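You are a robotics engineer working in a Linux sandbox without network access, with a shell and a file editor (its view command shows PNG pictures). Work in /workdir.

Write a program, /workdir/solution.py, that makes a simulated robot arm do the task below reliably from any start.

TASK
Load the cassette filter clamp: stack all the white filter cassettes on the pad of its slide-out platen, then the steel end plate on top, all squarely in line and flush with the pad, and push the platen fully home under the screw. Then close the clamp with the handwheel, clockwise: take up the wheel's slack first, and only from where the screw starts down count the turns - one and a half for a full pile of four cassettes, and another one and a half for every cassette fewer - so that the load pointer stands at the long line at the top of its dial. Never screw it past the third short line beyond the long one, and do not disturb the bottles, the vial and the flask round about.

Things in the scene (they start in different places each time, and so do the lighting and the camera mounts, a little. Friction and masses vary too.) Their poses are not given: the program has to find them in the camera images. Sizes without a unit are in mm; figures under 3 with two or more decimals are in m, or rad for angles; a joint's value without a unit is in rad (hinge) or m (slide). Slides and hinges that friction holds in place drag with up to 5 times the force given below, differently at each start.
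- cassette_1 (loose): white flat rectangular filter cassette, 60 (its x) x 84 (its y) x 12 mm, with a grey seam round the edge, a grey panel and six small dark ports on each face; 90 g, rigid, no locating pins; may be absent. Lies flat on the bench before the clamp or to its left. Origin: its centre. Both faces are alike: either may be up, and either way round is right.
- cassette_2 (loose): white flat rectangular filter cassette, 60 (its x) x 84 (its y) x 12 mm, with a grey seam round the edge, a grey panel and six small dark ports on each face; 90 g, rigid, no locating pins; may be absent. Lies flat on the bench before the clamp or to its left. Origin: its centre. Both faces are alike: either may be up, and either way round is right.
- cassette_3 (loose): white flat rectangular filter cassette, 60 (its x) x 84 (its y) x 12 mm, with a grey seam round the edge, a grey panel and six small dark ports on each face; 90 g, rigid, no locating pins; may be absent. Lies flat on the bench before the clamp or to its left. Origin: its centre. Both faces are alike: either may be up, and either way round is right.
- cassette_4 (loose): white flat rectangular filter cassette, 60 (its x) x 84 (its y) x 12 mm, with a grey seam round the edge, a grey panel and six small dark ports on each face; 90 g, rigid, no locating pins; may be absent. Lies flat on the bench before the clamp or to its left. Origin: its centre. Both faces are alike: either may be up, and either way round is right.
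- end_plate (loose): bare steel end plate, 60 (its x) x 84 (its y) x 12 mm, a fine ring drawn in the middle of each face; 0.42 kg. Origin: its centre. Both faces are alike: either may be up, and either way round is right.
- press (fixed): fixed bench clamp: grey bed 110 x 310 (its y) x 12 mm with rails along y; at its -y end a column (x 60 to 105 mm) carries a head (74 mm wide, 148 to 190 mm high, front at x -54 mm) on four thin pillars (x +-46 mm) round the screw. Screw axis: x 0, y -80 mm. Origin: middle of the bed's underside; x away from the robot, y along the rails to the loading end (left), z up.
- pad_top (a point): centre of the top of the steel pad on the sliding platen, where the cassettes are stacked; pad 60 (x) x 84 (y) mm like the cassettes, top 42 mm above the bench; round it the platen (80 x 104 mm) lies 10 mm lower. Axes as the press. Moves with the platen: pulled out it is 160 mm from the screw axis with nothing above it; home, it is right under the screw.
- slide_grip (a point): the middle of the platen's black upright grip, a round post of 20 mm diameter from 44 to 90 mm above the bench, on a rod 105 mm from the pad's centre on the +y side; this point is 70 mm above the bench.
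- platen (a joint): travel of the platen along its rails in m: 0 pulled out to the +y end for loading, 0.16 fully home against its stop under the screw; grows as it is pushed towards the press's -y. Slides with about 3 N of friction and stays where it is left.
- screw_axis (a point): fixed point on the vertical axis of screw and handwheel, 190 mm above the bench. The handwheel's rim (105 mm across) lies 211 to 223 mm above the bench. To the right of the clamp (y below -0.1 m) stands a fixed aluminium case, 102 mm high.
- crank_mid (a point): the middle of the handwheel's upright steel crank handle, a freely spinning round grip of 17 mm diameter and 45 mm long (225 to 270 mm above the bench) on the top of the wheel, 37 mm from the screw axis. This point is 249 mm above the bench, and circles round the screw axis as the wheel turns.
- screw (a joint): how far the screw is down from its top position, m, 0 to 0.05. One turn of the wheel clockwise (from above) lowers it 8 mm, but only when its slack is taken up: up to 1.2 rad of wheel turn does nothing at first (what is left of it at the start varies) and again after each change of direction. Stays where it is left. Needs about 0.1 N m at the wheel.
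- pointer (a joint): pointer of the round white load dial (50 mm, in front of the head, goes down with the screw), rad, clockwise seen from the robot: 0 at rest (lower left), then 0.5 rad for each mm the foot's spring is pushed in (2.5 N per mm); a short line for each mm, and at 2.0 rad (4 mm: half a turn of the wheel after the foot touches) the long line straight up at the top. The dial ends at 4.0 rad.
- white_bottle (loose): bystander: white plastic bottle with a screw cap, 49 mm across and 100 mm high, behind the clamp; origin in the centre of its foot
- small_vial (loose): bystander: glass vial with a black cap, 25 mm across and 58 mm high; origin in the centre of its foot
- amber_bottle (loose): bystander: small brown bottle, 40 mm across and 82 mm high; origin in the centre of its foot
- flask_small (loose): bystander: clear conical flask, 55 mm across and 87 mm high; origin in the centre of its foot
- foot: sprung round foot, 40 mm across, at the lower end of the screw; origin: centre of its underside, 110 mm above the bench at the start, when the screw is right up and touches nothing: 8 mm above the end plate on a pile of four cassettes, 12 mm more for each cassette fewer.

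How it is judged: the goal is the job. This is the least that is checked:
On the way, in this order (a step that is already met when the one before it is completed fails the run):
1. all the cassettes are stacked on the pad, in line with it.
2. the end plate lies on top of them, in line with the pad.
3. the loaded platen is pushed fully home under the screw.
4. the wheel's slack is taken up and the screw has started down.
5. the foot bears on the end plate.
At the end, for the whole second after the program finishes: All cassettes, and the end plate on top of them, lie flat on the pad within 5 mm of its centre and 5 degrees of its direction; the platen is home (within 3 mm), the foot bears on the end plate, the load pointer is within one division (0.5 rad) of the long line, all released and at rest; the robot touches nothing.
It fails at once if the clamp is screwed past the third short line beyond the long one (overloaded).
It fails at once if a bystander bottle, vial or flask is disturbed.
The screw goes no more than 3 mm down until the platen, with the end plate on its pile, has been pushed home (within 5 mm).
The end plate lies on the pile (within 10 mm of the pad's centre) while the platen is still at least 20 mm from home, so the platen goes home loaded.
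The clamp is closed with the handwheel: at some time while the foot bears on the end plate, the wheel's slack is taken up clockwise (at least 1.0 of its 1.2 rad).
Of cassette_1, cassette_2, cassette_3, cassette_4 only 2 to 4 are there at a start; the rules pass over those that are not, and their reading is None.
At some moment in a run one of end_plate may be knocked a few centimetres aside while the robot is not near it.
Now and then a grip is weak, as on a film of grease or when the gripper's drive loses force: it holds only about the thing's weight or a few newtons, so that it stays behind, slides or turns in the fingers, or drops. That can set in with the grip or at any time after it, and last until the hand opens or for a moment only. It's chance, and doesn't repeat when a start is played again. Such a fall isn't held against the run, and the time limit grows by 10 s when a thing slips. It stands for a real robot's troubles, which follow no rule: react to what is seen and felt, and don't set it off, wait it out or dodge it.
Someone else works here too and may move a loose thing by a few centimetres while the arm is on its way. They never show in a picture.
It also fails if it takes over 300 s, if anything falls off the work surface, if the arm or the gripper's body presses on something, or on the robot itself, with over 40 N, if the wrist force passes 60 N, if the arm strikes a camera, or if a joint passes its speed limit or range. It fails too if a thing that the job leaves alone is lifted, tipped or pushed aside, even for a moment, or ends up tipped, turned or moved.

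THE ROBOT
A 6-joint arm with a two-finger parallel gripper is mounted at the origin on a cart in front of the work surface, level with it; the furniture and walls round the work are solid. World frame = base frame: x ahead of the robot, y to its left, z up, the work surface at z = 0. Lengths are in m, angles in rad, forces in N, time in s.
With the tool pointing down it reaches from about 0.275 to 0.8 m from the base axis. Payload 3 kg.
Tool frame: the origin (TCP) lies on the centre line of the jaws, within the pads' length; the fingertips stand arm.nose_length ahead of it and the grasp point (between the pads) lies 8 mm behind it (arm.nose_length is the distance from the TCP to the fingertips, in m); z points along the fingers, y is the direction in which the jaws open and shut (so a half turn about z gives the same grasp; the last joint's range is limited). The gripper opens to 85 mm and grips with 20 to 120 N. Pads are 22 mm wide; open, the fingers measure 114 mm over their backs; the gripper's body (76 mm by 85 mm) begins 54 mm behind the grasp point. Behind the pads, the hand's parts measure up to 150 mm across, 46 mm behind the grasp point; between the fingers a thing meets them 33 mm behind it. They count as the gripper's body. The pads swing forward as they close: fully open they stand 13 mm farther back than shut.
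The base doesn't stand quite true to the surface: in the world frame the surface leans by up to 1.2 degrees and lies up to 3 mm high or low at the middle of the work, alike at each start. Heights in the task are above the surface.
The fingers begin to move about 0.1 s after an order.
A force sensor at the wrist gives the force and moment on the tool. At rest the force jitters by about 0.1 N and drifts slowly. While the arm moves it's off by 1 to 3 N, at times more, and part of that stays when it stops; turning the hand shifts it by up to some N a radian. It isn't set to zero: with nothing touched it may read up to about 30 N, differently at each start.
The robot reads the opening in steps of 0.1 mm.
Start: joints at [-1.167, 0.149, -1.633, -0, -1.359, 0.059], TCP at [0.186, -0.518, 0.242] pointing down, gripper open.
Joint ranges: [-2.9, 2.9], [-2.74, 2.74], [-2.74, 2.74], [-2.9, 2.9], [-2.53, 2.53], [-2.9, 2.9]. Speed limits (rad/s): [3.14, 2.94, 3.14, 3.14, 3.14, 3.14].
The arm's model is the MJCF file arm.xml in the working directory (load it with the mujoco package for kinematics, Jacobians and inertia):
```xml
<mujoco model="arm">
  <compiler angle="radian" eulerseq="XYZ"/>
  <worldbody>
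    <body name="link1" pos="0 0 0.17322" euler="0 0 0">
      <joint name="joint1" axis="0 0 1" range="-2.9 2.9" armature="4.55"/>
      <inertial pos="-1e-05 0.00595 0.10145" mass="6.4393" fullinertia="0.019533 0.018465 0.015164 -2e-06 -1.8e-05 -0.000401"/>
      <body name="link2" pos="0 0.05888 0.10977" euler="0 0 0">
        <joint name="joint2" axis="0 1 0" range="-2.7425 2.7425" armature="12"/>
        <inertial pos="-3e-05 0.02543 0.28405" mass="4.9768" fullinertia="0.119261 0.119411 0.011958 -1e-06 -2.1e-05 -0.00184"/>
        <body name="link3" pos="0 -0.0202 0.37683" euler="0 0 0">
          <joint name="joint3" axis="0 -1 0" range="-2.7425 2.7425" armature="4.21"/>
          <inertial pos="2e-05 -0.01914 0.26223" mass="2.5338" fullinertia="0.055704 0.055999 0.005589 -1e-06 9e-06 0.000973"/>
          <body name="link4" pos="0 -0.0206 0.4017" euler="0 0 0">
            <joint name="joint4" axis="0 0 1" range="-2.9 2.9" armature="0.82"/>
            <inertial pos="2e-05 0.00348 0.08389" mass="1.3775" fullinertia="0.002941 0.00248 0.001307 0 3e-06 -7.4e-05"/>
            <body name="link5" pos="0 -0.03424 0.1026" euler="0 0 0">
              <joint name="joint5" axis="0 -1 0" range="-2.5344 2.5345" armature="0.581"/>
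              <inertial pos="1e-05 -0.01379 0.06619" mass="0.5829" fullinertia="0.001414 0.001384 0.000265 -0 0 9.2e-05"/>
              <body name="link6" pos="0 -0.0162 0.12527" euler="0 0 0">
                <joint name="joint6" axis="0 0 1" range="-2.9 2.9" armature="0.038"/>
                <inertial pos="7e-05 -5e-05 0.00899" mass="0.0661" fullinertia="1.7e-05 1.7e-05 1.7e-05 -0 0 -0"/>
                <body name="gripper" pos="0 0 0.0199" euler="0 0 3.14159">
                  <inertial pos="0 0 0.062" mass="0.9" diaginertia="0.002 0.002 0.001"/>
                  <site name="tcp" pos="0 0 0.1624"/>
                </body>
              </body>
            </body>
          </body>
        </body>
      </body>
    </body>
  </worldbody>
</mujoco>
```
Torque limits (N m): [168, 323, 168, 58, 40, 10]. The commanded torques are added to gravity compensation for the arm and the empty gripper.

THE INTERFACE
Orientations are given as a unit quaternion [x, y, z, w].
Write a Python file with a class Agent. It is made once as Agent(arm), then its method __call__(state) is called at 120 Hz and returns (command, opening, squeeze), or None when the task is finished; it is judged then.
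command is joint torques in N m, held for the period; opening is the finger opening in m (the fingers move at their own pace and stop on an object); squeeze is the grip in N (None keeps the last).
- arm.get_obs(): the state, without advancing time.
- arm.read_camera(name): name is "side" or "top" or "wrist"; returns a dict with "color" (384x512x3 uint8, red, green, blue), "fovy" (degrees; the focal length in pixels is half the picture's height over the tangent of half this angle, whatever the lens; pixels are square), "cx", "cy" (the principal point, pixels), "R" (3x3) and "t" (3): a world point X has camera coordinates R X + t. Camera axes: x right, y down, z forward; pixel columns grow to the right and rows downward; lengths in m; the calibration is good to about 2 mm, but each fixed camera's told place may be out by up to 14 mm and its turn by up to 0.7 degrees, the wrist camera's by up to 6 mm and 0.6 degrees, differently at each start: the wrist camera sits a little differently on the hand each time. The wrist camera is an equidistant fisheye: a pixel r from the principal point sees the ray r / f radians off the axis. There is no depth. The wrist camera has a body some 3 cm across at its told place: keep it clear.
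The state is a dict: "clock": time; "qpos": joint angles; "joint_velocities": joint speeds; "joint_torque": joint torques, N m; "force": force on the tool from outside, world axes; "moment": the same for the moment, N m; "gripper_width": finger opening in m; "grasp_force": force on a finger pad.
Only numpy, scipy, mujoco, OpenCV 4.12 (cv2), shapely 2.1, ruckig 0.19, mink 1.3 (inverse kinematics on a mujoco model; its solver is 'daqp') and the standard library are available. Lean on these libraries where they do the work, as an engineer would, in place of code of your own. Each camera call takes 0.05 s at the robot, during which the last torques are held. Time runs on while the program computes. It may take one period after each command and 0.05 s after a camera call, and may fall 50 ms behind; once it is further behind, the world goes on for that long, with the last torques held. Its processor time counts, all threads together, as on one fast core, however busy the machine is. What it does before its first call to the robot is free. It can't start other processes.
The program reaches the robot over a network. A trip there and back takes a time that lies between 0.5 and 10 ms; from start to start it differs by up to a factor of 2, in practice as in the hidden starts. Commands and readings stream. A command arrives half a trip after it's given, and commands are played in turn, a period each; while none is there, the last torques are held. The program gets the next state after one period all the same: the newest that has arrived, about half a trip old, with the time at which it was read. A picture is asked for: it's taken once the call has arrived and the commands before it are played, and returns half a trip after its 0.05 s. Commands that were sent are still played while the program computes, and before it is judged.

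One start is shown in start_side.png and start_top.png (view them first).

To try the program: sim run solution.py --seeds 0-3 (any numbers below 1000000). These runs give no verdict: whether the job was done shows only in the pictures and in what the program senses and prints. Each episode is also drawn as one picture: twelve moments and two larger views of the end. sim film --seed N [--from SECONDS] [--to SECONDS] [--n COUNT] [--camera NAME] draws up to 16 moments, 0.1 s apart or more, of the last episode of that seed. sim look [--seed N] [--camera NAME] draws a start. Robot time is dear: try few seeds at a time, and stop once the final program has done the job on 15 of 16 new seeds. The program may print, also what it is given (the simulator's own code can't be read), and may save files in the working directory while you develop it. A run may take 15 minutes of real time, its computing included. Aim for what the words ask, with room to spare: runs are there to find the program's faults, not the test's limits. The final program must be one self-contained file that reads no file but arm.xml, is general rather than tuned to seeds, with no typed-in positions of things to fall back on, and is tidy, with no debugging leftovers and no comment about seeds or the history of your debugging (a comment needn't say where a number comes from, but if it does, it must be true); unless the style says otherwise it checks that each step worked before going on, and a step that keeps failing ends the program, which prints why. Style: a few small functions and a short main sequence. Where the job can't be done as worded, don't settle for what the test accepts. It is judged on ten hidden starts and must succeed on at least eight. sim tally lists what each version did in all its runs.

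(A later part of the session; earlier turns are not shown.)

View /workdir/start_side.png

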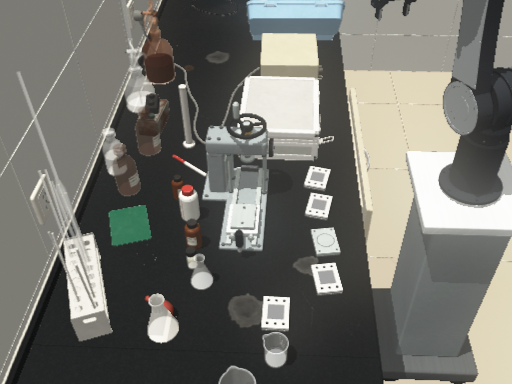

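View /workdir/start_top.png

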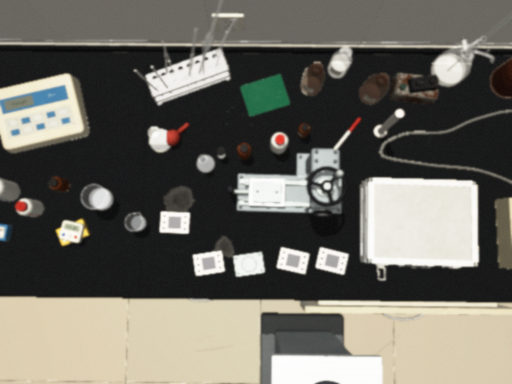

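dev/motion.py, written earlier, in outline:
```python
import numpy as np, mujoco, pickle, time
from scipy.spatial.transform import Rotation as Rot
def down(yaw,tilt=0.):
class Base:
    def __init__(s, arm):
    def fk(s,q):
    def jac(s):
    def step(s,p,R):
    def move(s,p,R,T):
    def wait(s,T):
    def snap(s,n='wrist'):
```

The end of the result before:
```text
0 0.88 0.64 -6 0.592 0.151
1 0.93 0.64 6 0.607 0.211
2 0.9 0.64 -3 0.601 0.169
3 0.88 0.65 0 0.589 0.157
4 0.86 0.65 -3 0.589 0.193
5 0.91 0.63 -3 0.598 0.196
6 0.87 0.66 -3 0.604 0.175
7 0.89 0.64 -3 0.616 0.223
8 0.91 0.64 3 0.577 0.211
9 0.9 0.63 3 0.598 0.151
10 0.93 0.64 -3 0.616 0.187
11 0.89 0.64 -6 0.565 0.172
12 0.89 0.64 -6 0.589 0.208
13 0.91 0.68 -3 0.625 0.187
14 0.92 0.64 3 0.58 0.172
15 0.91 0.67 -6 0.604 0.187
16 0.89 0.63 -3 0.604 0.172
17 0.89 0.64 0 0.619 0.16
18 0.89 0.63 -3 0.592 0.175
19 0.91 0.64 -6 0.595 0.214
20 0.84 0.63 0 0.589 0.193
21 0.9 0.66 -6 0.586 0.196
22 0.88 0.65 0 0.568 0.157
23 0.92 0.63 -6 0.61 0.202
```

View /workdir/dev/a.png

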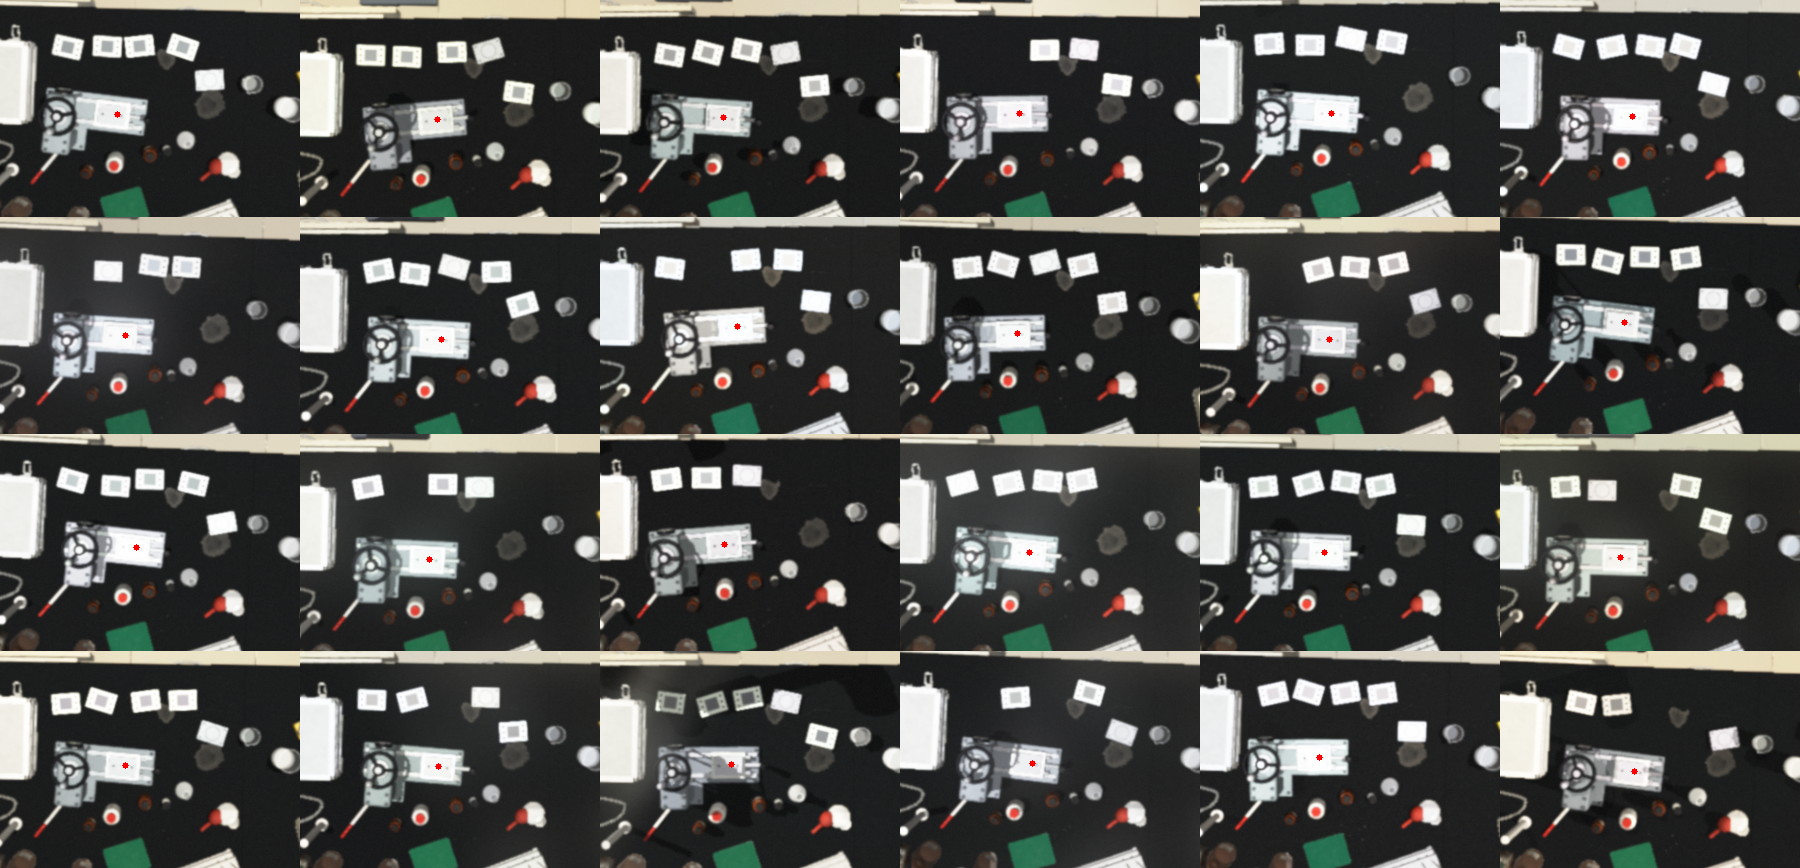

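```bash
cd /workdir; cat > dev/off.py <<'E'
import sys;sys.path.insert(0,'dev')
import numpy as np,mujoco,collections
from motion import *
FC=np.array([11.9,23.5,11.5,3.4,2.3,.77]);FV=np.array([15,28,6.4,3.6,1.7,.5])
def run(fs,delay,KP,KD,KI,lam,v0,ff):
    m=mujoco.MjModel.from_xml_path('arm.xml');m.opt.gravity[:]=0;m.opt.timestep=DT/4;m.dof_frictionloss[:]=FC*fs;m.dof_damping[:]=FV*fs;m.dof_solimp[:,:2]=.9999;m.dof_solref[:,0]=.005;d=mujoco.MjData(m)
    d.qpos[:]=[0.3,0.149,-1.633,0,-1.359,0.059]
    class A:
        def get_obs(s): return dict(qpos=d.qpos.copy(),joint_velocities=d.qvel+np.random.randn(6)*.001)
    class B(Base):
        def step(s,p,R):
            q=s.q.copy()
            for _ in range(2):
                p0,R0=s.fk(q); q+=np.linalg.solve(s.jac(),np.r_[p-p0,Rot.from_matrix(R@R0.T).as_rotvec()])
            v=(q-s.q)/DT; a=(v-s.v)/DT
            e=s.q-s.st['qpos']; ev=s.v-s.st['joint_velocities']
            e=e-s.v*DT*1.5
            pm,Rm=s.fk(s.st['qpos']); pd,Rd=s.fk(s.st['qpos']+e); s.log.append((np.linalg.norm(pm-pd)*1e3,abs(e[5])*1e3,abs(d.qvel).max()*1e3))
            s.q,s.v,s.p,s.R=q,v,p,R
            mujoco.mj_forward(s.m,s.d);M=np.zeros((6,6));mujoco.mj_fullM(s.m,s.d,M)
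            s.I=np.clip(s.I+DT*KI*FC*e,-.5*FC,.5*FC)
            yield M@(a+KP*e+KD*ev)+s.I+ff*FC*np.tanh((v+lam*e)/v0)+FV*v
        def main(s):
            s.ends=[]
            for p,y,T in [([.6,.2,.15],1.57,1.5),([.42,0,.08],1.3,1.5),([.423,.002,.01],1.32,.8),([.6,.2,.07],1.6,1.6),([.6005,.201,.055],1.6,1)]:
                yield from s.move(p,down(y),T); yield from s.wait(.15); s.ends.append(s.log[-1]); yield from s.wait(.4)
    arm=A();b=B(arm);Q=collections.deque([np.zeros(6)]*delay)
    while True:
        b.st=arm.get_obs();t=next(b.gen,None)
        if t is None:break
        for i in range(4): Q.append(t); d.qfrc_applied[:]=Q.popleft(); mujoco.mj_step(m,d)
    return np.max(b.log,0)[:2].round(2),np.max(b.ends,0).round(2)
for g in [(400,28,0,10,.01,.9),(400,28,300,10,.01,.8),(400,28,300,20,.01,.7),(500,32,500,8,.01,.8),(400,28,600,6,.004,.75)]:
    print(g)
    for fs in [.7,1,1.35]: print('  ',fs,*[run(fs,dl,*g) for dl in (4,9)])
E
python dev/off.py | sed 's/array//g'
```

```text
(400, 28, 0, 10, 0.01, 0.9)
   0.7 (([ 1.47, 25.13]), ([0.79, 0.84, 0.  ])) (([ 1.51, 25.25]), ([  0.75,   4.31, 205.46]))
   1 (([1.36, 7.4 ]), ([1.35, 5.1 , 4.3 ])) (([1.36, 6.43]), ([1.36, 5.12, 3.5 ]))
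   1.35 (([ 2.96, 39.62]), ([ 2.68, 22.75,  6.92])) (([ 2.93, 39.12]), ([ 2.68, 22.65, 10.17]))
(400, 28, 300, 10, 0.01, 0.8)
   0.7 (([0.96, 5.23]), ([0.81, 1.21, 0.04])) (([1.  , 5.94]), ([0.81, 1.13, 1.43]))
   1 (([ 1.89, 13.45]), ([1.13, 1.31, 1.3 ])) (([ 1.98, 13.8 ]), ([1.18, 1.1 , 2.71]))
   1.35 (([ 3.29, 21.22]), ([2.28, 3.08, 6.68])) (([ 3.39, 22.07]), ([2.31, 2.98, 4.76]))
(400, 28, 300, 20, 0.01, 0.7)
   0.7 (([0.71, 4.25]), ([0.6 , 0.73, 1.79])) (([0.71, 3.78]), ([0.6 , 0.75, 1.41]))
   1 (([ 2.28, 14.77]), ([1.09, 0.93, 3.77])) (([ 2.42, 14.21]), ([1.07, 0.75, 4.  ]))
   1.35 (([ 3.46, 24.87]), ([2.31, 7.99, 7.99])) (([ 3.6 , 24.34]), ([2.32, 7.87, 6.12]))
(500, 32, 500, 8, 0.01, 0.8)
   0.7 (([0.91, 4.07]), ([0.73, 1.23, 4.69])) (([0.97, 5.56]), ([0.78, 1.17, 1.57]))
   1 (([ 1.79, 10.58]), ([1.01, 1.23, 5.74])) (([ 1.99, 11.32]), ([0.95, 1.2 , 1.7 ]))
   1.35 (([ 2.52, 16.23]), ([1.47, 2.74, 4.19])) (([ 2.66, 17.16]), ([1.51, 2.66, 4.96]))
(400, 28, 600, 6, 0.004, 0.75)
   0.7 (([0.86, 4.34]), ([0.5 , 0.57, 0.08])) (([0.82, 3.85]), ([0.48, 1.15, 0.19]))
   1 (([1.9 , 9.17]), ([0.61, 1.94, 1.5 ])) (([2.15, 8.77]), ([0.61, 3.63, 2.62]))
   1.35 (([ 3.1 , 22.43]), ([1.04, 5.51, 8.73])) (([ 3.29, 21.92]), ([1.03, 5.42, 8.84]))
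```

```bash
cd /workdir; python - <<'E'
s=open('dev/off.py').read()
s=s.replace("def run(fs,delay,KP,KD,KI,lam,v0,ff)","def run(fs,delay,KP,KD,KI,lam,v0,ff,ga)")
s=s.replace("""            s.I=np.clip(s.I+DT*KI*FC*e,-.5*FC,.5*FC)
            yield M@(a+KP*e+KD*ev)+s.I+ff*FC*np.tanh((v+lam*e)/v0)+FV*v""","""            s.I=np.clip(s.I+DT*KI*FC*e,-.4*FC,.4*FC)
            fb=M@(KP*e+KD*ev)+s.I
            mv=abs(v)>.05
            s.k=np.clip(s.k+DT*ga*mv*np.sign(v)*fb/FC,.5,1.6)
            yield M@a+fb+s.k*(FC*np.tanh((v+lam*e)/v0)*np.where(abs(v)>1e-4,1,ff)+FV*v)""")
s=s.replace("s.ends=[]","s.ends=[];s.k=np.ones(6)\n            for y in (.2,-.3,.2): yield from s.move([.45,y,.3+y/2],down(1+y),1.5)\n            s.log=[]")
s=s[:s.index("for g in")]+"""for g in [(450,30,300,10,.003,.9,1.5),(450,30,600,10,.003,.85,1.5),(450,30,600,5,.002,.85,3),(450,30,200,15,.002,.9,3),(600,35,600,10,.004,.85,2)]:
    print(g)
    for fs in [.7,1,1.35]: print('  ',fs,*[run(fs,dl,*g) for dl in (4,9)])
"""
open('dev/off.py','w').write(s)
E
python dev/off.py | sed 's/array//g'
```

```text
(450, 30, 300, 10, 0.003, 0.9, 1.5)
   0.7 (([0.55, 1.29]), ([0.32, 0.53, 0.  ])) (([0.53, 1.45]), ([0.34, 0.42, 0.  ]))
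   1 (([0.55, 1.25]), ([0.37, 0.74, 0.  ])) (([0.55, 1.06]), ([0.4 , 0.49, 0.07]))
   1.35 (([0.58, 1.32]), ([0.42, 0.81, 0.01])) (([0.56, 1.23]), ([0.43, 0.56, 0.01]))
(450, 30, 600, 10, 0.003, 0.85, 1.5)
   0.7 (([0.53, 3.4 ]), ([0.34, 0.46, 0.  ])) (([0.61, 3.29]), ([0.27, 0.85, 0.  ]))
   1 (([0.58, 3.7 ]), ([0.36, 0.61, 0.  ])) (([0.64, 3.49]), ([0.36, 0.44, 0.  ]))
   1.35 (([0.6 , 2.94]), ([0.41, 0.6 , 0.01])) (([0.67, 2.89]), ([0.41, 0.47, 0.13]))
(450, 30, 600, 5, 0.002, 0.85, 3)
   0.7 (([0.48, 2.1 ]), ([0.31, 0.41, 0.  ])) (([0.62, 6.46]), ([ 0.31,  2.97, 10.9 ]))
   1 (([0.53, 2.29]), ([0.35, 0.52, 0.  ])) (([0.61, 4.51]), ([0.35, 1.15, 0.  ]))
   1.35 (([0.54, 3.23]), ([0.38, 0.74, 0.01])) (([0.62, 3.47]), ([0.37, 0.38, 0.  ]))
(450, 30, 200, 15, 0.002, 0.9, 3)
   0.7 (([0.55, 0.58]), ([0.19, 0.28, 0.  ])) (([0.55, 0.72]), ([0.19, 0.24, 0.1 ]))
   1 (([0.54, 0.64]), ([0.24, 0.3 , 0.  ])) (([0.55, 0.72]), ([0.23, 0.25, 0.16]))
   1.35 (([0.57, 0.65]), ([0.28, 0.31, 0.01])) (([0.56, 0.76]), ([0.31, 0.31, 0.02]))
(600, 35, 600, 10, 0.004, 0.85, 2)
   0.7 (([0.48, 3.23]), ([0.39, 0.81, 0.01])) (([0.57, 3.23]), ([0.38, 0.86, 0.  ]))
   1 (([0.52, 3.41]), ([0.43, 0.93, 0.  ])) (([0.65, 3.86]), ([0.42, 0.81, 0.  ]))
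   1.35 (([0.53, 3.03]), ([0.47, 0.7 , 0.01])) (([0.71, 3.34]), ([0.48, 0.74, 0.01]))
```

```bash
cd /workdir; cat > solution.py <<'E'
"""Load the cassette filter clamp, push its platen home and close it with the handwheel.

The top camera finds the clamp roughly. All else is measured with the wrist camera, from the dark
dots on the cassettes, the end plate and the pad, which also serve to calibrate its mount.
Poses are 4 x 4 matrices. That of a flat thing is the centre of its upper face, with z upwards.
Steps that move the arm are generators, which yield one torque command per period.
"""
from collections import deque, namedtuple

import cv2
import mink
import mujoco
import numpy as np
import ruckig
from numpy.linalg import inv, norm
from scipy.optimize import least_squares
from scipy.spatial.transform import Rotation

DT = 1 / 120
LEFT = np.pi / 2                  # yaw of the hand with its camera on the +y side
DRY_FRICTION = np.array([11.9, 23.5, 11.5, 3.4, 2.3, 0.77])       # of the joints, N m
VISCOUS_FRICTION = np.array([15.0, 28.0, 6.4, 3.6, 1.7, 0.5])     # N m s / rad

WIDTH, THICK, PAD_HEIGHT = 0.060, 0.012, 0.042
DOTS = {                          # each list read backwards is the same face after a half turn
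    "cassette": np.array([[x, y, 0] for x in (-0.018, 0, 0.018) for y in (-0.031, 0.031)]),
    "plate": np.array([[x, y, 0] for x in (-0.022, 0.022) for y in (-0.034, 0.034)]),
    "pad": np.array([[0, -0.028, 0], [0, 0.028, 0]]),
}
POST_FACE, POST_HEIGHT = 0.115, 0.066             # where the platen's grip is pushed
HUB_HEIGHT, RIM_HEIGHT, RIM_RADIUS = 0.2245, 0.220, 0.046
CRANK_RADIUS, CRANK_HEIGHT = 0.037, 0.255
DIAL = np.array([-0.070, 0, 0.150])               # from the foot of the screw axis, screw right up
PITCH, SLACK = 0.008, 1.2
LONG_LINE, WHEEL_PER_POINTER = 2.0, np.pi / 2

Thing = namedtuple("Thing", "kind pose pixels")


class Failure(Exception):
    """A step did not work and there is nothing left to try."""


# ---------------------------------------------------------------- geometry

def pose(xyz=(0, 0, 0), rotvec=(0, 0, 0)):
    T = np.eye(4)
    T[:3, :3], T[:3, 3] = Rotation.from_rotvec(rotvec).as_matrix(), xyz
    return T


def hand(xyz, yaw=LEFT, lean=(0, 0, 0)):
    """Tool pointing down with its camera towards `yaw`, then leant by a rotation vector."""
    return pose(xyz, lean) @ pose(rotvec=(0, 0, yaw)) @ pose(rotvec=(np.pi, 0, 0))


def apply(T, points):
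    return np.asarray(points) @ T[:3, :3].T + T[:3, 3]


def yaw_of(T):
    return np.arctan2(T[1, 0], T[0, 0])


def tilt_of(T):
    return np.arccos(min(abs(T[2, 2]), 1.0))


def levelled(T):
    return pose(T[:3, 3], (0, 0, yaw_of(T)))


def wrap(angle, period=2 * np.pi):
    return (angle + period / 2) % period - period / 2


def ring(radius, angles):
    return np.stack(np.broadcast_arrays(radius * np.cos(angles), radius * np.sin(angles), 0), -1)


def profile(speed, acceleration):
    """Jerk-limited progress from 0 to 1, one value per period."""
    order, path = ruckig.InputParameter(1), ruckig.Trajectory(1)
    order.target_position, order.max_velocity = [1.0], [speed]
    order.max_acceleration, order.max_jerk = [acceleration], [8 * acceleration]
    ruckig.Ruckig(1).calculate(order, path)
    return [path.at_time(min(t, path.duration))[0][0] for t in np.arange(DT, path.duration + DT, DT)]


# ---------------------------------------------------------------- vision

class View:
    """One picture, with its camera's pose and lens."""

    def __init__(self, shot, fisheye, mount_error=np.eye(4)):
        self.grey = cv2.cvtColor(shot["color"], cv2.COLOR_RGB2GRAY)
        self.focal = len(self.grey) / 2 / np.tan(np.radians(shot["fovy"]) / 2)
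        self.centre, self.fisheye = np.array([shot["cx"], shot["cy"]]), fisheye
        self.told = inv(np.block([[shot["R"], np.reshape(shot["t"], (3, 1))], [0, 0, 0, 1]]))
        self.pose = self.told @ mount_error

    def project(self, points):
        p = apply(inv(self.pose), points)
        r = norm(p[..., :2], axis=-1, keepdims=True) + 1e-12
        scale = np.arctan2(r, p[..., 2:]) / r if self.fisheye else 1 / p[..., 2:]
        return self.centre + self.focal * scale * p[..., :2]

    def rays(self, pixels):
        """Fisheye pixels as directions in the camera's axes, with z = 1."""
        a = (pixels - self.centre) / self.focal
        r = norm(a, axis=1, keepdims=True) + 1e-12
        return np.c_[a * np.tan(r) / r, np.ones(len(a))]

    def on_plane(self, pixels, frame):
        """Fisheye pixels as complex points x + iy of the frame's plane z = 0."""
        camera = inv(frame) @ self.pose
        d = self.rays(pixels) @ camera[:3, :3].T
        return (camera[:3, 3] - d * camera[2, 3] / d[:, 2:]) @ [1, 1j, 0]

    def sample(self, frame, points):
        """Brightness at a row or a grid of points given in the frame."""
        pixels = self.project(apply(frame, points)).astype(np.float32)
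        grid = pixels.reshape(-1, *pixels.shape[-2:])
        return cv2.remap(self.grey.astype(np.float32), grid, None, cv2.INTER_LINEAR).reshape(pixels.shape[:-1])

    def dots(self):
        """Pixel centres of the small dark round spots."""
        p = cv2.SimpleBlobDetector_Params()
        p.minThreshold, p.maxThreshold, p.thresholdStep = 30, 252, 7
        p.minArea, p.maxArea, p.minDistBetweenBlobs = 10, 1200, 4
        p.minInertiaRatio, p.minConvexity = 0.2, 0.88
        large = cv2.resize(self.grey, None, fx=2, fy=2, interpolation=cv2.INTER_CUBIC)
        return np.reshape([b.pt for b in cv2.SimpleBlobDetector_create(p).detect(large)], (-1, 2)) / 2 - 0.25


def grid(half_x, half_y, step):
    x, y = (step * np.arange(-round(h / step), round(h / step) + 1) for h in (half_x, half_y))
    return np.stack(np.broadcast_arrays(x[:, None], y, 0), -1)


def match(view, frame, area, template):
    """Best correlation of a template over a grid of the same spacing: (score, place in the frame)."""
    scores = cv2.matchTemplate(view.sample(frame, area), template.astype(np.float32), cv2.TM_CCOEFF_NORMED)
    _, score, _, (j, i) = cv2.minMaxLoc(scores)
    return score, area[i + template.shape[0] // 2, j + template.shape[1] // 2]


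def find_clamp(view):
    """Rough pose of the pad from the top camera: a bright platen near the end of a grey bed."""
    reach = grid(0.3, 0.6, 0.003) + [0.55, 0, PAD_HEIGHT]
    found = []
    for yaw in np.radians(np.arange(-30, 31, 3)):
        x, y, _ = np.moveaxis(apply(pose(rotvec=(0, 0, -yaw)), grid(0.084, 0.12, 0.003)), -1, 0)
        bed, platen = (abs(x) < 0.055) & (y < 0.085), (abs(x) < 0.04) & (abs(y) < 0.052)
        found.append((*match(view, np.eye(4), reach, 1.0 * bed + platen), yaw))
    score, place, yaw = max(found, key=lambda f: f[0])
    if score < 0.7:
        raise Failure("the top camera does not show the clamp")
    return pose(place, (0, 0, yaw))


def find_pad(view, guess):
    """The pad as a list of one or no Thing: the pair of dots most like its two screws."""
    pixels = view.dots()
    points = view.on_plane(pixels, guess)
    span, middle = points - points[:, None], (points + points[:, None]) / 2
    cost = np.maximum.reduce([abs(abs(span) - 0.056) / 0.004, abs(np.angle(span / 1j)) / 0.12, abs(middle) / 0.035])
    if not cost.size or cost.min() > 1:
        return []
    i, j = np.unravel_index(cost.argmin(), cost.shape)
    T = guess @ pose((middle[i, j].real, middle[i, j].imag, 0), (0, 0, np.angle(span[i, j] / 1j)))
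    return [Thing("pad", T, pixels[[i, j]])]


def dot_groups(points, pattern):
    """Index lists of the complex points that lie roughly like the pattern, at any size and turn."""
    model = pattern @ [1, 1j, 0]
    model = (model - model[0]) / (model[-1] - model[0])
    first, last = np.triu_indices(len(points), 1)
    span = points[last] - points[first]
    near = (abs(span) > 0.1) & (abs(span) < 0.9)
    first, span = first[near, None], span[near, None]
    miss = abs((points[first] + span * model)[..., None] - points) / abs(span)[..., None]
    return [g for g in miss.argmin(2)[miss.min(2).max(1) < 0.16] if len(set(g)) == len(model)]


def fit_face(view, kind, pixels):
    """(pixel error, Thing) for a face with its dots at these pixels; infinite if it looks wrong."""
    rays = np.ascontiguousarray(view.rays(pixels)[:, :2])
    _, turn, shift = cv2.solvePnP(DOTS[kind], rays, np.eye(3), None, flags=cv2.SOLVEPNP_SQPNP)
    turn, shift = cv2.solvePnPRefineLM(DOTS[kind], rays, np.eye(3), None, turn, shift)
    T = view.pose @ pose(shift.ravel(), turn.ravel())
    error = norm(view.project(apply(T, DOTS[kind])) - pixels, axis=1).max()
    margins = view.sample(T, [[x, y, 0] for x in (-0.025, 0.025) for y in np.linspace(-0.024, 0.024, 9)])
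    right = T[2, 2] > 0.6 and -0.02 < T[2, 3] < 0.15 and np.sort(margins)[1] > max(0.35 * margins.max(), 45)
    if right and kind == "plate":
        inner, line, outer = view.sample(T, ring(np.array([[0.019], [0.022], [0.025]]), np.arange(36) * np.pi / 18))
        right = np.mean(line < np.minimum(inner, outer) - 3) > 0.4
    if abs(yaw_of(T) + 0.4) > np.pi / 2:          # of its two directions, the one the last joint can follow
        T, pixels = T @ pose(rotvec=(0, 0, np.pi)), pixels[::-1]
    return error if right else np.inf, Thing(kind, T, pixels)


def find_things(view):
    """All cassettes and end plates whose upper face is in full view."""
    pixels, things = view.dots(), []
    for kind in ("cassette", "plate"):
        if len(pixels) < len(DOTS[kind]):
            continue
        points = view.on_plane(pixels, pose(view.pose[:3, 3] - [0, 0, 1]))
        fits = [(*fit_face(view, kind, pixels[g]), g) for g in dot_groups(points, DOTS[kind])]
        free = np.ones(len(pixels), bool)
        for error, thing, group in sorted(fits, key=lambda f: f[0]):
            if error < 1.3 and free[group].all():
                free[group] = False
                things.append(thing)
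        pixels = pixels[free]
    return things


def calibrate(sightings):
    """Bundle adjustment over (view, Thing) pairs: (error of the camera mount, pose of the pad)."""
    bodies, owners = [], []
    for _, thing in sightings:
        same = [i for i, b in enumerate(bodies) if b.kind == thing.kind and apart(b, thing) < 0.025]
        owners.append(same[0] if same else len(bodies))
        bodies += [] if same else [thing]
    pads = [i for i, (_, thing) in zip(owners, sightings) if thing.kind == "pad"]
    if len(pads) < 2 or len(bodies) < 3:
        raise Failure("the wrist camera does not show the pad and the things to load")

    def unpack(x):
        bench = pose((0, 0, x[6]), (x[7], x[8], 0))
        return pose(x[:3], x[3:6]), [bench @ pose((a, b, PAD_HEIGHT if body.kind == "pad" else THICK), (0, 0, c))
                                     for body, (a, b, c) in zip(bodies, x[9:].reshape(-1, 3))]

    def errors(x):
        mount_error, poses = unpack(x)
        out = []
        for (view, thing), i in zip(sightings, owners):
            view.pose = view.told @ mount_error
            out.append(view.project(apply(poses[i], DOTS[thing.kind])) - thing.pixels)
        return np.concatenate(out).ravel()

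    x = np.concatenate([np.zeros(9)] + [[*b.pose[:2, 3], yaw_of(b.pose)] for b in bodies])
    for loss in ("soft_l1", "cauchy"):
        x = least_squares(errors, x, loss=loss, f_scale=0.3, x_scale=0.01, max_nfev=40).x
    if np.median(abs(errors(x))) > 0.4:
        raise Failure("the wrist camera's pictures do not agree with each other")
    mount_error, poses = unpack(x)
    return mount_error, poses[max(pads, key=pads.count)]


def apart(a, b):
    return norm(a.pose[:2, 3] - b.pose[:2, 3])


def find_hub(view, guess):
    """The frame `guess`, on the bench, shifted to lie under the wheel's bright hub."""
    disc = norm(grid(0.014, 0.014, 0.0004), axis=-1) < 0.009
    score, place = match(view, guess @ pose((0, 0, HUB_HEIGHT)), grid(0.026, 0.05, 0.0004), disc)
    if score < 0.7:
        raise Failure("the handwheel's hub is not to be seen")
    return guess @ pose(place)


def find_crank(view, screw):
    """Angle of the crank: seen from over the axis, it is the one light stretch of the black rim."""
    angles = np.radians(np.arange(360))
    rim = view.sample(screw @ pose((0, 0, RIM_HEIGHT)), ring(RIM_RADIUS + np.array([[-0.002], [0], [0.002]]), angles))
    light = rim.min(0) - np.median(rim)
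    around = abs(wrap(angles - angles[:, None])) < 0.2
    peak = angles[(around @ light).argmax()]
    crank = (abs(wrap(angles - peak)) < 0.4) & (light > 0.3 * light[abs(wrap(angles - peak)) < 0.1].mean())
    if not 15 <= crank.sum() <= 38:
        raise Failure("the crank handle is not to be seen")
    return np.angle(np.exp(1j * angles[crank]).sum())


def read_pointer(view, dial):
    """Angle of the load pointer. `dial` is the face's rough pose, with x up and y to the right."""
    r = norm(grid(0.025, 0.025, 0.0004), axis=-1)
    score, place = match(view, dial, grid(0.045, 0.035, 0.0004), (r > 0.003) & (r < 0.023))
    if score < 0.5:
        raise Failure("the load dial is not to be seen")
    r = norm(grid(0.006, 0.006, 0.0002), axis=-1)
    _, pivot = match(view, dial, grid(0.011, 0.011, 0.0002) + place, r > 0.003)
    angles = np.arange(-0.3, 4.3, 0.01)
    spokes = view.sample(dial @ pose(pivot), ring(np.linspace(0.005, 0.018, 27)[:, None], angles - LONG_LINE))
    dark = np.median(spokes) - np.sort(spokes, axis=0)[10:].mean(0)
    if dark.max() < 0.15 * np.median(spokes):
        raise Failure("the load pointer is not to be seen")
    return np.average(angles, weights=np.maximum(dark - 0.6 * dark.max(), 0))


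# ---------------------------------------------------------------- arm

class Robot:
    """Pose servo, moves that stop on contact, gripper and wrist camera."""

    def __init__(self, arm):
        self.arm, self.state = arm, arm.get_obs()
        self.model = mujoco.MjModel.from_xml_path("arm.xml")
        self.reference = mink.Configuration(self.model, self.state["qpos"].copy())
        self.task = mink.FrameTask("tcp", "site", position_cost=1.0, orientation_cost=0.3)
        self.limits = [mink.ConfigurationLimit(self.model, min_distance_from_limits=0.05),
                       mink.VelocityLimit(self.model, {f"joint{i + 1}": 2.3 for i in range(6)})]
        self.target = self.reference.get_transform_frame_to_world("tcp", "site").as_matrix()
        self.velocity, self.integral, self.friction = np.zeros(6), np.zeros(6), np.ones(6)
        self.forces = deque([self.state["force"]], maxlen=24)
        self.opening, self.squeeze, self.mount_error = 0.08, 60.0, np.eye(4)

    def servo(self, target):
        """One period towards a tool pose; the joints' friction is fed forward and learnt on the way."""
        self.target = target
        self.task.set_target(mink.SE3.from_matrix(target))
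        error = self.reference.q - 1.5 * DT * self.velocity - self.state["qpos"]
        rate_error = self.velocity - self.state["joint_velocities"]
        v = mink.solve_ik(self.reference, [self.task], DT, "daqp", damping=1e-6, limits=self.limits)
        self.reference.integrate_inplace(v, DT)
        acceleration, self.velocity = np.clip((v - self.velocity) / DT, -10, 10), v
        inertia = np.zeros((6, 6))
        mujoco.mj_makeM(self.model, self.reference.data)
        mujoco.mj_fullM(self.model, self.reference.data, inertia)
        self.integral = np.clip(self.integral + 200 * DT * error, -0.4, 0.4)
        feedback = inertia @ (450 * error + 30 * rate_error) + DRY_FRICTION * self.integral
        self.friction += 2.5 * DT * (abs(v) > 0.05) * np.sign(v) * feedback / DRY_FRICTION
        self.friction = np.clip(self.friction, 0.5, 1.6)
        dry = DRY_FRICTION * np.tanh((v + 15 * error) / 0.003) * np.where(abs(v) > 1e-4, 1.0, 0.88)
        yield inertia @ acceleration + feedback + self.friction * (dry + VISCOUS_FRICTION * v)
        self.forces.append(self.state["force"])

    def force(self, periods=2):
        return np.mean(list(self.forces)[-periods:], axis=0)

    def wait(self, seconds):
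        for _ in range(round(seconds / DT)):
            yield from self.servo(self.target)

    def move(self, goal, speed=0.3, via=None, limit=None):
        """Go straight, or bent towards the point `via`. False if stopped by `limit` N against the move."""
        start, zero = self.target, self.force(24)
        a, c = start[:3, 3], goal[:3, 3]
        b = (a + c) / 2 if via is None else via
        turn = Rotation.from_matrix(start[:3, :3].T @ goal[:3, :3]).as_rotvec()
        length = max(2 * norm(b - a), 2 * norm(c - b), 0.2 * norm(turn), 1e-4)
        for u in profile(speed / length, 0.7 / length):
            T = start @ pose(rotvec=u * turn)
            T[:3, 3] = (1 - u) ** 2 * a + 2 * u * (1 - u) * b + u ** 2 * c
            yield from self.servo(T)
            if limit and (self.force() - zero) @ (a - c) > limit * norm(a - c):
                self.reference.update(self.state["qpos"])
                self.target = self.reference.get_transform_frame_to_world("tcp", "site").as_matrix()
                self.velocity, self.integral = np.zeros(6), np.zeros(6)
                return False
        return True

    def rise(self, height, speed=0.2):
        yield from self.move(pose((0, 0, height)) @ self.target, speed)

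    def grip(self, opening):
        """Move the fingers until they stand still; returns the opening reached."""
        self.opening = opening
        yield from self.wait(0.25)
        for _ in range(20):
            before = self.state["gripper_width"]
            yield from self.wait(0.1)
            if abs(self.state["gripper_width"] - before) < 0.0003:
                break
        return self.state["gripper_width"]

    def nose(self, opening):
        """How far the fingertips stand ahead of the TCP at this opening."""
        return self.arm.nose_length - np.interp(opening, [0, 0.03, 0.06, 0.072, 0.085], [0, 0.0007, 0.0056, 0.009, 0.013])

    def look(self):
        yield from self.wait(0.15)
        return View(self.arm.read_camera("wrist"), True, self.mount_error)

    def aim(self, T, distance):
        """The pose T drawn back and aside, until the wrist camera looks at its origin from this distance."""
        return T @ pose((-0.072 + 0.28 * distance, 0, 0.13 - 0.96 * distance))


# ---------------------------------------------------------------- the job

class Agent:
    # Survey round the pad: the point looked at, the hand's yaw and its lean.
    SURVEY = [((-0.19, -0.13), LEFT, (0, 0, 0)), ((-0.19, 0.04), 0.6, (0, 0, 0)), ((-0.13, 0.23), LEFT, (0, 0, 0)),
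              ((-0.08, 0.14), 2.5, (0, 0, 0)), ((-0.03, 0.02), LEFT, (-0.2, -0.4, 0)), ((0, 0.01), LEFT, (0, 0, 0))]

    def __init__(self, arm):
        self.robot = Robot(arm)
        self.pad = self.screw = None      # frames of the pad's top, and of the screw axis on the bench
        self.loose = []                   # last sightings of the things still to be loaded
        self.steps = self.main()

    def __call__(self, state):
        self.robot.state = state
        try:
            return next(self.steps), self.robot.opening, self.robot.squeeze
        except StopIteration:
            return None
        except Failure as reason:
            print("Stopped:", reason)
            return None

    def main(self):
        yield from self.survey()
        count = yield from self.load()
        yield from self.push_home()
        yield from self.close_clamp(turns=1.5 + 1.5 * (4 - count))

    # ---- looking round

    def tour(self):
        """Pictures of the bench before the clamp, to its left, and of the pad."""
        views = []
        for (x, y), yaw, lean in self.SURVEY:
            yield from self.robot.move(self.robot.aim(self.pad @ hand((x, y, -0.03), yaw, lean), 0.35))
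            views.append((yield from self.robot.look()))
        return views

    def survey(self):
        """Find the clamp, calibrate the wrist camera and list the things to load."""
        robot = self.robot
        self.pad = find_clamp(View(robot.arm.read_camera("top"), False))
        yield from robot.move(self.pad @ hand((-0.2, -0.35, 0.25), 0), 0.4)
        views = yield from self.tour()
        robot.mount_error, self.pad = calibrate([(v, t) for v in views for t in find_things(v) + find_pad(v, self.pad)])
        self.note_loose(views)
        self.screw = self.pad @ pose((0, -0.15, -PAD_HEIGHT))
        self.screw = find_hub((yield from self.look_at_wheel()), self.screw)
        yield from robot.move(self.pad @ hand((-0.17, 0, 0.1)), via=apply(self.pad, (-0.17, 0, 0.28)))

    def note_loose(self, views):
        self.loose = []
        for thing in (t for view in views for t in find_things(view)):
            x, y, _ = apply(inv(self.pad), thing.pose[:3, 3])
            if x < 0.12 and not self.on_pile(thing) and all(apart(thing, t) > 0.025 for t in self.loose):
                self.loose.append(thing)

    def on_pile(self, thing):
        x, y, z = apply(inv(self.pad), thing.pose[:3, 3])
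        return abs(x) < 0.05 and abs(y) < 0.06 and z > 0.004

    def look_at_wheel(self):
        goal = self.screw @ hand((0, -0.072, 0.32))
        yield from self.robot.move(goal, via=np.r_[self.robot.target[:2, 3], goal[2, 3] + 0.03])
        return (yield from self.robot.look())

    def look_for(self, T, wanted):
        """The wanted Thing nearest to the pose T, seen from above it; the arm's shadow may call for a second look."""
        for shift in ((0, 0, 0.065), (-0.015, 0.02, 0.085), (0, 0.04, 0.1)):
            yield from self.travel(self.pad @ levelled(inv(self.pad) @ T) @ hand(shift))
            things = [t for t in find_things((yield from self.robot.look())) if wanted(t)]
            if things:
                return min(things, key=lambda t: norm(t.pose[:2, 3] - T[:2, 3]))
        return None

    def travel(self, goal):
        """Move over the bench; long ways swing out before the clamp, clear of its dial and grip."""
        a, c = apply(inv(self.pad), [self.robot.target[:3, 3], goal[:3, 3]])
        via = apply(self.pad, (-0.2, 0, max(a[2], c[2]))) if norm((a - c)[:2]) > 0.11 else None
        yield from self.robot.move(goal, via=via)

    # ---- loading

    def load(self):
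        """Stack the cassettes, then the plate, putting right whatever lies askew. Returns the cassettes' count."""
        count = sum(t.kind == "cassette" for t in self.loose)
        if not 2 <= count <= 4:
            raise Failure(f"{count} cassettes seen")
        stacked, askew = 0, None
        for _ in range(count + 9):
            thing = askew or (yield from self.next_thing("cassette" if stacked < count else "plate"))
            askew = None
            if not (yield from self.pick(thing)):
                continue
            yield from self.place(stacked + 1)
            top = yield from self.look_for(self.pad @ pose((0, 0, (stacked + 1) * THICK)), self.on_pile)
            if top is None:
                continue
            T = inv(self.pad) @ top.pose
            print(f"{top.kind}: {np.round(1000 * T[:3, 3], 1)} mm, {np.degrees(yaw_of(T)):.1f} degrees from the pad")
            flat = tilt_of(T) < 0.07 and abs(wrap(T[2, 3], THICK)) < 0.003
            if flat and norm(T[:2, 3]) < 0.0015 and abs(yaw_of(T)) < 0.026:
                stacked = round(T[2, 3] / THICK)
            else:
                stacked, askew = round(T[2, 3] / THICK) - 1 if flat else stacked, top
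            if stacked == count + 1 and top.kind == "plate":
                return count
        raise Failure("the pile could not be stacked in line")

    def next_thing(self, kind):
        """Take a thing of this kind off the list, looking round afresh if there is none on it."""
        for _ in range(3):
            for i, thing in enumerate(self.loose):
                if thing.kind == kind:
                    return self.loose.pop(i)
            yield from self.travel(self.pad @ hand((-0.19, 0, 0.15)))
            self.note_loose((yield from self.tour()))
        raise Failure(f"a {kind} is missing")

    def pick(self, thing):
        """Grip the thing across its width, where it lies now, and lift it. False if that did not work."""
        robot = self.robot
        robot.opening = 0.08
        for _ in range(4):
            last = thing
            thing = yield from self.look_for(last.pose, lambda t: t.kind == last.kind and apart(t, last) < 0.08
                                             and self.on_pile(t) == self.on_pile(last))
            if thing is None:
                print(f"the {last.kind} is not where it was")
                return False
            if apart(thing, last) < 0.005:
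                break
        T = inv(self.pad) @ thing.pose
        face = self.pad @ (levelled(T) if tilt_of(T) < 0.07 else T)
        grasp = face @ hand((0, 0, robot.nose(WIDTH) - THICK + 0.002))
        yield from robot.move(grasp @ pose((0, 0, -0.016)), 0.15)
        yield from robot.move(grasp, 0.02, limit=8)
        if norm(robot.target[:3, 3] - grasp[:3, 3]) < 0.005:
            yield from robot.grip(0)
            yield from robot.rise(0.025, 0.1)
            if (yield from self.in_hand()) is not None:
                return True
        print(f"the {thing.kind} did not come up")
        yield from self.let_go()
        self.loose.insert(0, thing)
        return False

    def in_hand(self):
        """Pose of the thing between the fingers, or None."""
        view = yield from self.robot.look()
        if self.robot.state["gripper_width"] > WIDTH - 0.005:
            for thing in find_things(view):
                x, y, z = apply(inv(self.robot.target), thing.pose[:3, 3])
                if abs(x) < 0.03 and abs(y) < 0.005 and abs(z) < 0.015:
                    return thing.pose
        return None

    def place(self, level):
        """Set the held thing down as layer `level` of the pile, allowing for how it sits in the fingers."""
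        robot = self.robot
        yield from self.travel(self.pad @ hand((0, 0, level * THICK + 0.012)))
        held = yield from self.in_hand()
        if held is None:
            print("it slipped on the way")
        else:
            T = inv(self.pad) @ held
            seat = self.pad @ pose((0, 0, level * THICK)) @ inv(levelled(T)) @ inv(self.pad) @ robot.target
            if (yield from robot.move(pose((0, 0, 0.002 + 0.042 * np.sin(tilt_of(T)))) @ seat, 0.03, limit=8)):
                yield from robot.wait(0.2)
                yield from robot.move(pose((0, 0, -0.001)) @ seat, 0.005, limit=4)
        yield from self.let_go()

    def let_go(self):
        yield from self.robot.grip(0.08)
        yield from self.robot.rise(0.03)

    # ---- closing

    def push_home(self):
        """Push the platen's grip with the shut fingers, leant away from the wheel, until it meets its stop."""
        robot = self.robot
        lean = 0.45
        lead = robot.nose(0) * np.sin(lean) + 0.011 * np.cos(lean)
        out = apply(inv(self.screw), self.pad[:3, 3])

        def pusher(x, y, up=0.0):
            return self.screw @ hand((x, y + POST_FACE + lead, POST_HEIGHT + up), LEFT, (-lean, 0, 0))

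        robot.opening = 0
        yield from robot.move(pusher(out[0], out[1] + 0.012, 0.08))
        yield from robot.move(pusher(out[0], out[1] + 0.012), 0.15)
        yield from robot.wait(0.2)
        free = robot.force(24)
        yield from robot.move(pusher(out[0], out[1] - 0.005), 0.02, limit=30)
        yield from robot.move(pusher(0, 0.006), 0.05, limit=25)
        yield from robot.wait(0.2)
        limit = 24 - (robot.force(24) - free) @ self.screw[:3, 1]
        stopped = not (yield from robot.move(pusher(0, -0.006), 0.005, limit=limit))
        short = apply(inv(pusher(0, 0)), robot.target[:3, 3])
        print("push", stopped, short, limit)
        yield from robot.move(pusher(0, 0.02), 0.1)
        plates = [t for t in find_things((yield from robot.look())) if t.kind == "plate"]
        print([np.round(1000 * (inv(self.screw) @ t.pose)[:3, 3], 1) for t in plates])
        yield from robot.move(pusher(0, 0.04, 0.1))

    def crank(self, start, sweep, speed):
        """Take the gripped crank round by `sweep` clockwise, yielding radially. Returns rows of (turned, drag)."""
        robot, record = self.robot, []
        for u in profile(speed / abs(sweep), 3 / abs(sweep)):
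            outward = ring(1.0, start - u * sweep)
            force = (robot.force() - self.free) @ self.screw[:3, :3]
            self.radius = np.clip(self.radius + 0.0003 * DT * force @ outward, 0.03, 0.044)
            yield from robot.servo(self.screw @ hand(self.radius * outward + [0, 0, CRANK_HEIGHT + 0.008 - 0.016]))
            record.append((u * sweep, np.cross(outward, force)[2], force @ outward, self.radius, robot.state["gripper_width"]))
        return np.array(record)

    def close_clamp(self, turns):
        robot = self.robot
        robot.opening = 0.05
        angle = find_crank((yield from self.look_at_wheel()), self.screw)
        print("crank", angle)
        self.radius = CRANK_RADIUS
        yield from robot.move(self.screw @ hand(ring(CRANK_RADIUS, angle) + [0, 0, 0.3]))
        yield from robot.move(self.screw @ hand(ring(CRANK_RADIUS, angle) + [0, 0, CRANK_HEIGHT - 0.008]), 0.04, limit=8)
        yield from robot.wait(0.3)
        self.free = robot.force(24)
        print((yield from robot.grip(0)))
        self.record = [(yield from self.crank(angle, 2.0, 0.4))]
        self.record.append((yield from self.crank(angle - 2.0, 2 * np.pi * turns + 0.6 - 2.0, 1.6)))
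        yield from robot.grip(0.05)
        yield from robot.rise(0.07)
        robot.opening = 0.08
        print("crank", wrap(find_crank((yield from self.look_at_wheel()), self.screw) - (angle - 2 * np.pi * turns - 0.6)))
        centre = DIAL - [0, 0, turns * PITCH]
        goal = robot.aim(self.screw @ hand(centre, LEFT, (0, -0.7, 0)), 0.26)
        yield from robot.move(goal, via=apply(self.screw, (-0.15, 0, 0.34)))
        dial = self.screw @ pose(centre) @ pose(rotvec=(0, np.pi / 2, 0)) @ pose(rotvec=(0, 0, np.pi))
        print("pointer", read_pointer((yield from robot.look()), dial))
E
cat > dev/hook.py <<'E'


import pickle, time, traceback
_Agent = Agent
class _Arm:
    def __init__(s, arm): s.a = arm; s.nose_length = arm.nose_length; s.pics = []
    def get_obs(s): return s.a.get_obs()
    def read_camera(s, n):
        c = s.a.read_camera(n); s.pics.append(dict(c, name=n, clock=s.owner.robot.state['clock'], target=s.owner.robot.target)); return c
class Agent(_Agent):
    def __init__(s, arm):
        s.rec = _Arm(arm); s.rec.owner = s; s.log = []
        super().__init__(s.rec)
    def __call__(s, st):
        try: out = super().__call__(st)
        except Exception: traceback.print_exc(); print(traceback.format_exc()); out = None
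        r = s.robot
        if out is None:
            fn = 'dev/data/r_%d.pkl' % (time.time() * 10)
            print(fn, 'fric', r.friction.round(2), 'mount', (r.mount_error[:3, 3] * 1e3).round(1))
            if s.screw is not None: print('pad', s.pad[:3, 3].round(4), s.pad[:2, 2].round(4), 'in screw', (apply(inv(s.screw), s.pad[:3, 3]) * 1e3).round(1))
            pickle.dump(dict(log=s.log, pics=s.rec.pics, pad=s.pad, screw=s.screw, mount=r.mount_error, record=getattr(s, 'record', None)), open(fn, 'wb'))
        else: s.log.append(dict(st, qd=r.reference.q.copy(), vd=r.velocity, p=r.target[:3, 3], tau=out[0], open=out[1]))
        return out
E
cat > dev/t2.py <<'E'
import sys;sys.path[:0]=['dev','.']
from solution import *
import pickle,glob,time
np.set_printoptions(suppress=True,precision=3,linewidth=150)
log,pics=pickle.load(open(sorted(glob.glob('dev/data/p1*'))[-1],'rb'))
t=time.process_time();pad=find_clamp(View(pics[0],False));print(pad,time.process_time()-t)
S=[]
for i,p in enumerate(pics[2:]):
    v=View(p,True);t=time.process_time();th=find_things(v)+find_pad(v,pad);print(i+2,round(time.process_time()-t,2),[(a.kind,a.pose[:3,3],round(float(tilt_of(a.pose)),3)) for a in th]);S+=[(v,a) for a in th]
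t=time.process_time();m,pad=calibrate(S);print(m,pad,time.process_time()-t)
v=View(pics[13],True,m);sc=find_hub(v,pad@pose((0,-.15,-.042)));print(apply(inv(sc),pad[:3,3]))
dial = sc @ pose(DIAL) @ pose(rotvec=(0, np.pi / 2, 0)) @ pose(rotvec=(0, 0, np.pi));print(inv(sc)@dial)
print(read_pointer(View(pics[15],True,m),dial))
print(find_crank(v,sc))
E
python dev/t2.py
```

```text
[[ 0.995 -0.105  0.     0.607]
 [ 0.105  0.995  0.     0.21 ]
 [ 0.     0.     1.     0.042]
 [ 0.     0.     0.     1.   ]] 0.17478516700000002
2 0.21 [('cassette', array([0.407, 0.234, 0.009]), 0.023), ('cassette', array([0.422, 0.096, 0.011]), 0.006), ('cassette', array([ 0.418, -0.015,  0.012]), 0.003), ('pad', array([0.613, 0.185, 0.042]), 0.0)]
3 0.13 [('cassette', array([0.423, 0.096, 0.011]), 0.007), ('pad', array([0.612, 0.185, 0.042]), 0.0)]
4 0.15 [('cassette', array([0.409, 0.234, 0.01 ]), 0.01), ('cassette', array([0.531, 0.438, 0.008]), 0.011), ('plate', array([0.404, 0.345, 0.007]), 0.077)]
5 0.11 [('cassette', array([0.532, 0.438, 0.008]), 0.01), ('plate', array([0.405, 0.345, 0.009]), 0.01)]
6 0.14 [('cassette', array([0.531, 0.437, 0.008]), 0.009), ('cassette', array([0.409, 0.234, 0.01 ]), 0.013), ('plate', array([0.404, 0.345, 0.008]), 0.072)]
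7 0.18 [('cassette', array([0.408, 0.233, 0.01 ]), 0.006), ('plate', array([0.404, 0.344, 0.01 ]), 0.014), ('pad', array([0.614, 0.185, 0.042]), 0.0)]
8 0.11 [('cassette', array([0.409, 0.234, 0.011]), 0.012), ('plate', array([0.404, 0.344, 0.009]), 0.008), ('pad', array([0.615, 0.186, 0.042]), 0.0)]
9 0.16 [('cassette', array([0.539, 0.435, 0.007]), 0.005), ('pad', array([0.622, 0.183, 0.042]), 0.0)]
10 0.17 [('cassette', array([0.409, 0.234, 0.011]), 0.006), ('plate', array([0.402, 0.344, 0.007]), 0.02), ('pad', array([0.615, 0.186, 0.042]), 0.0)]
11 0.13 [('pad', array([0.618, 0.193, 0.042]), 0.0)]
12 0.23 [('cassette', array([0.409, 0.233, 0.012]), 0.007), ('cassette', array([0.531, 0.436, 0.008]), 0.013), ('plate', array([0.404, 0.344, 0.009]), 0.01), ('pad', array([0.614, 0.185, 0.042]), 0.0)]
13 0.2 [('cassette', array([0.422, 0.095, 0.011]), 0.011), ('cassette', array([ 0.418, -0.015,  0.013]), 0.007), ('cassette', array([0.407, 0.233, 0.01 ]), 0.01), ('pad', array([0.614, 0.184, 0.042]), 0.0)]
14 0.23 [('cassette', array([ 0.426, -0.018,  0.012]), 0.004), ('cassette', array([0.538, 0.435, 0.007]), 0.01), ('cassette', array([0.431, 0.092, 0.01 ]), 0.017), ('cassette', array([0.417, 0.229, 0.014]), 0.056), ('plate', array([0.411, 0.342, 0.007]), 0.009), ('pad', array([0.621, 0.181, 0.042]), 0.0)]
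15 0.17 [('cassette', array([ 0.426, -0.017,  0.014]), 0.01), ('cassette', array([0.416, 0.231, 0.011]), 0.012), ('cassette', array([0.43 , 0.093, 0.013]), 0.008), ('pad', array([0.621, 0.182, 0.042]), 0.0)]
16 0.16 [('cassette', array([ 0.426, -0.017,  0.014]), 0.007), ('cassette', array([0.416, 0.231, 0.011]), 0.01), ('cassette', array([0.43 , 0.093, 0.012]), 0.018), ('cassette', array([0.808, 0.385, 0.091]), 0.064), ('pad', array([0.621, 0.182, 0.042]), 0.0)]
[[ 1.    -0.004  0.002  0.005]
 [ 0.004  1.    -0.002 -0.002]
 [-0.002  0.002  1.    -0.001]
 [ 0.     0.     0.     1.   ]] [[ 0.996 -0.089 -0.     0.62 ]
 [ 0.089  0.996  0.007  0.187]
 [-0.    -0.007  1.     0.04 ]
 [ 0.     0.     0.     1.   ]] 6.422121401000001
[-0.     0.145  0.042]
[[-0.   -0.    1.   -0.07]
 [ 0.   -1.    0.   -0.  ]
 [ 1.    0.    0.    0.15]
 [ 0.    0.    0.    1.  ]]
-0.004734541481264549
-0.6632251157578454
```

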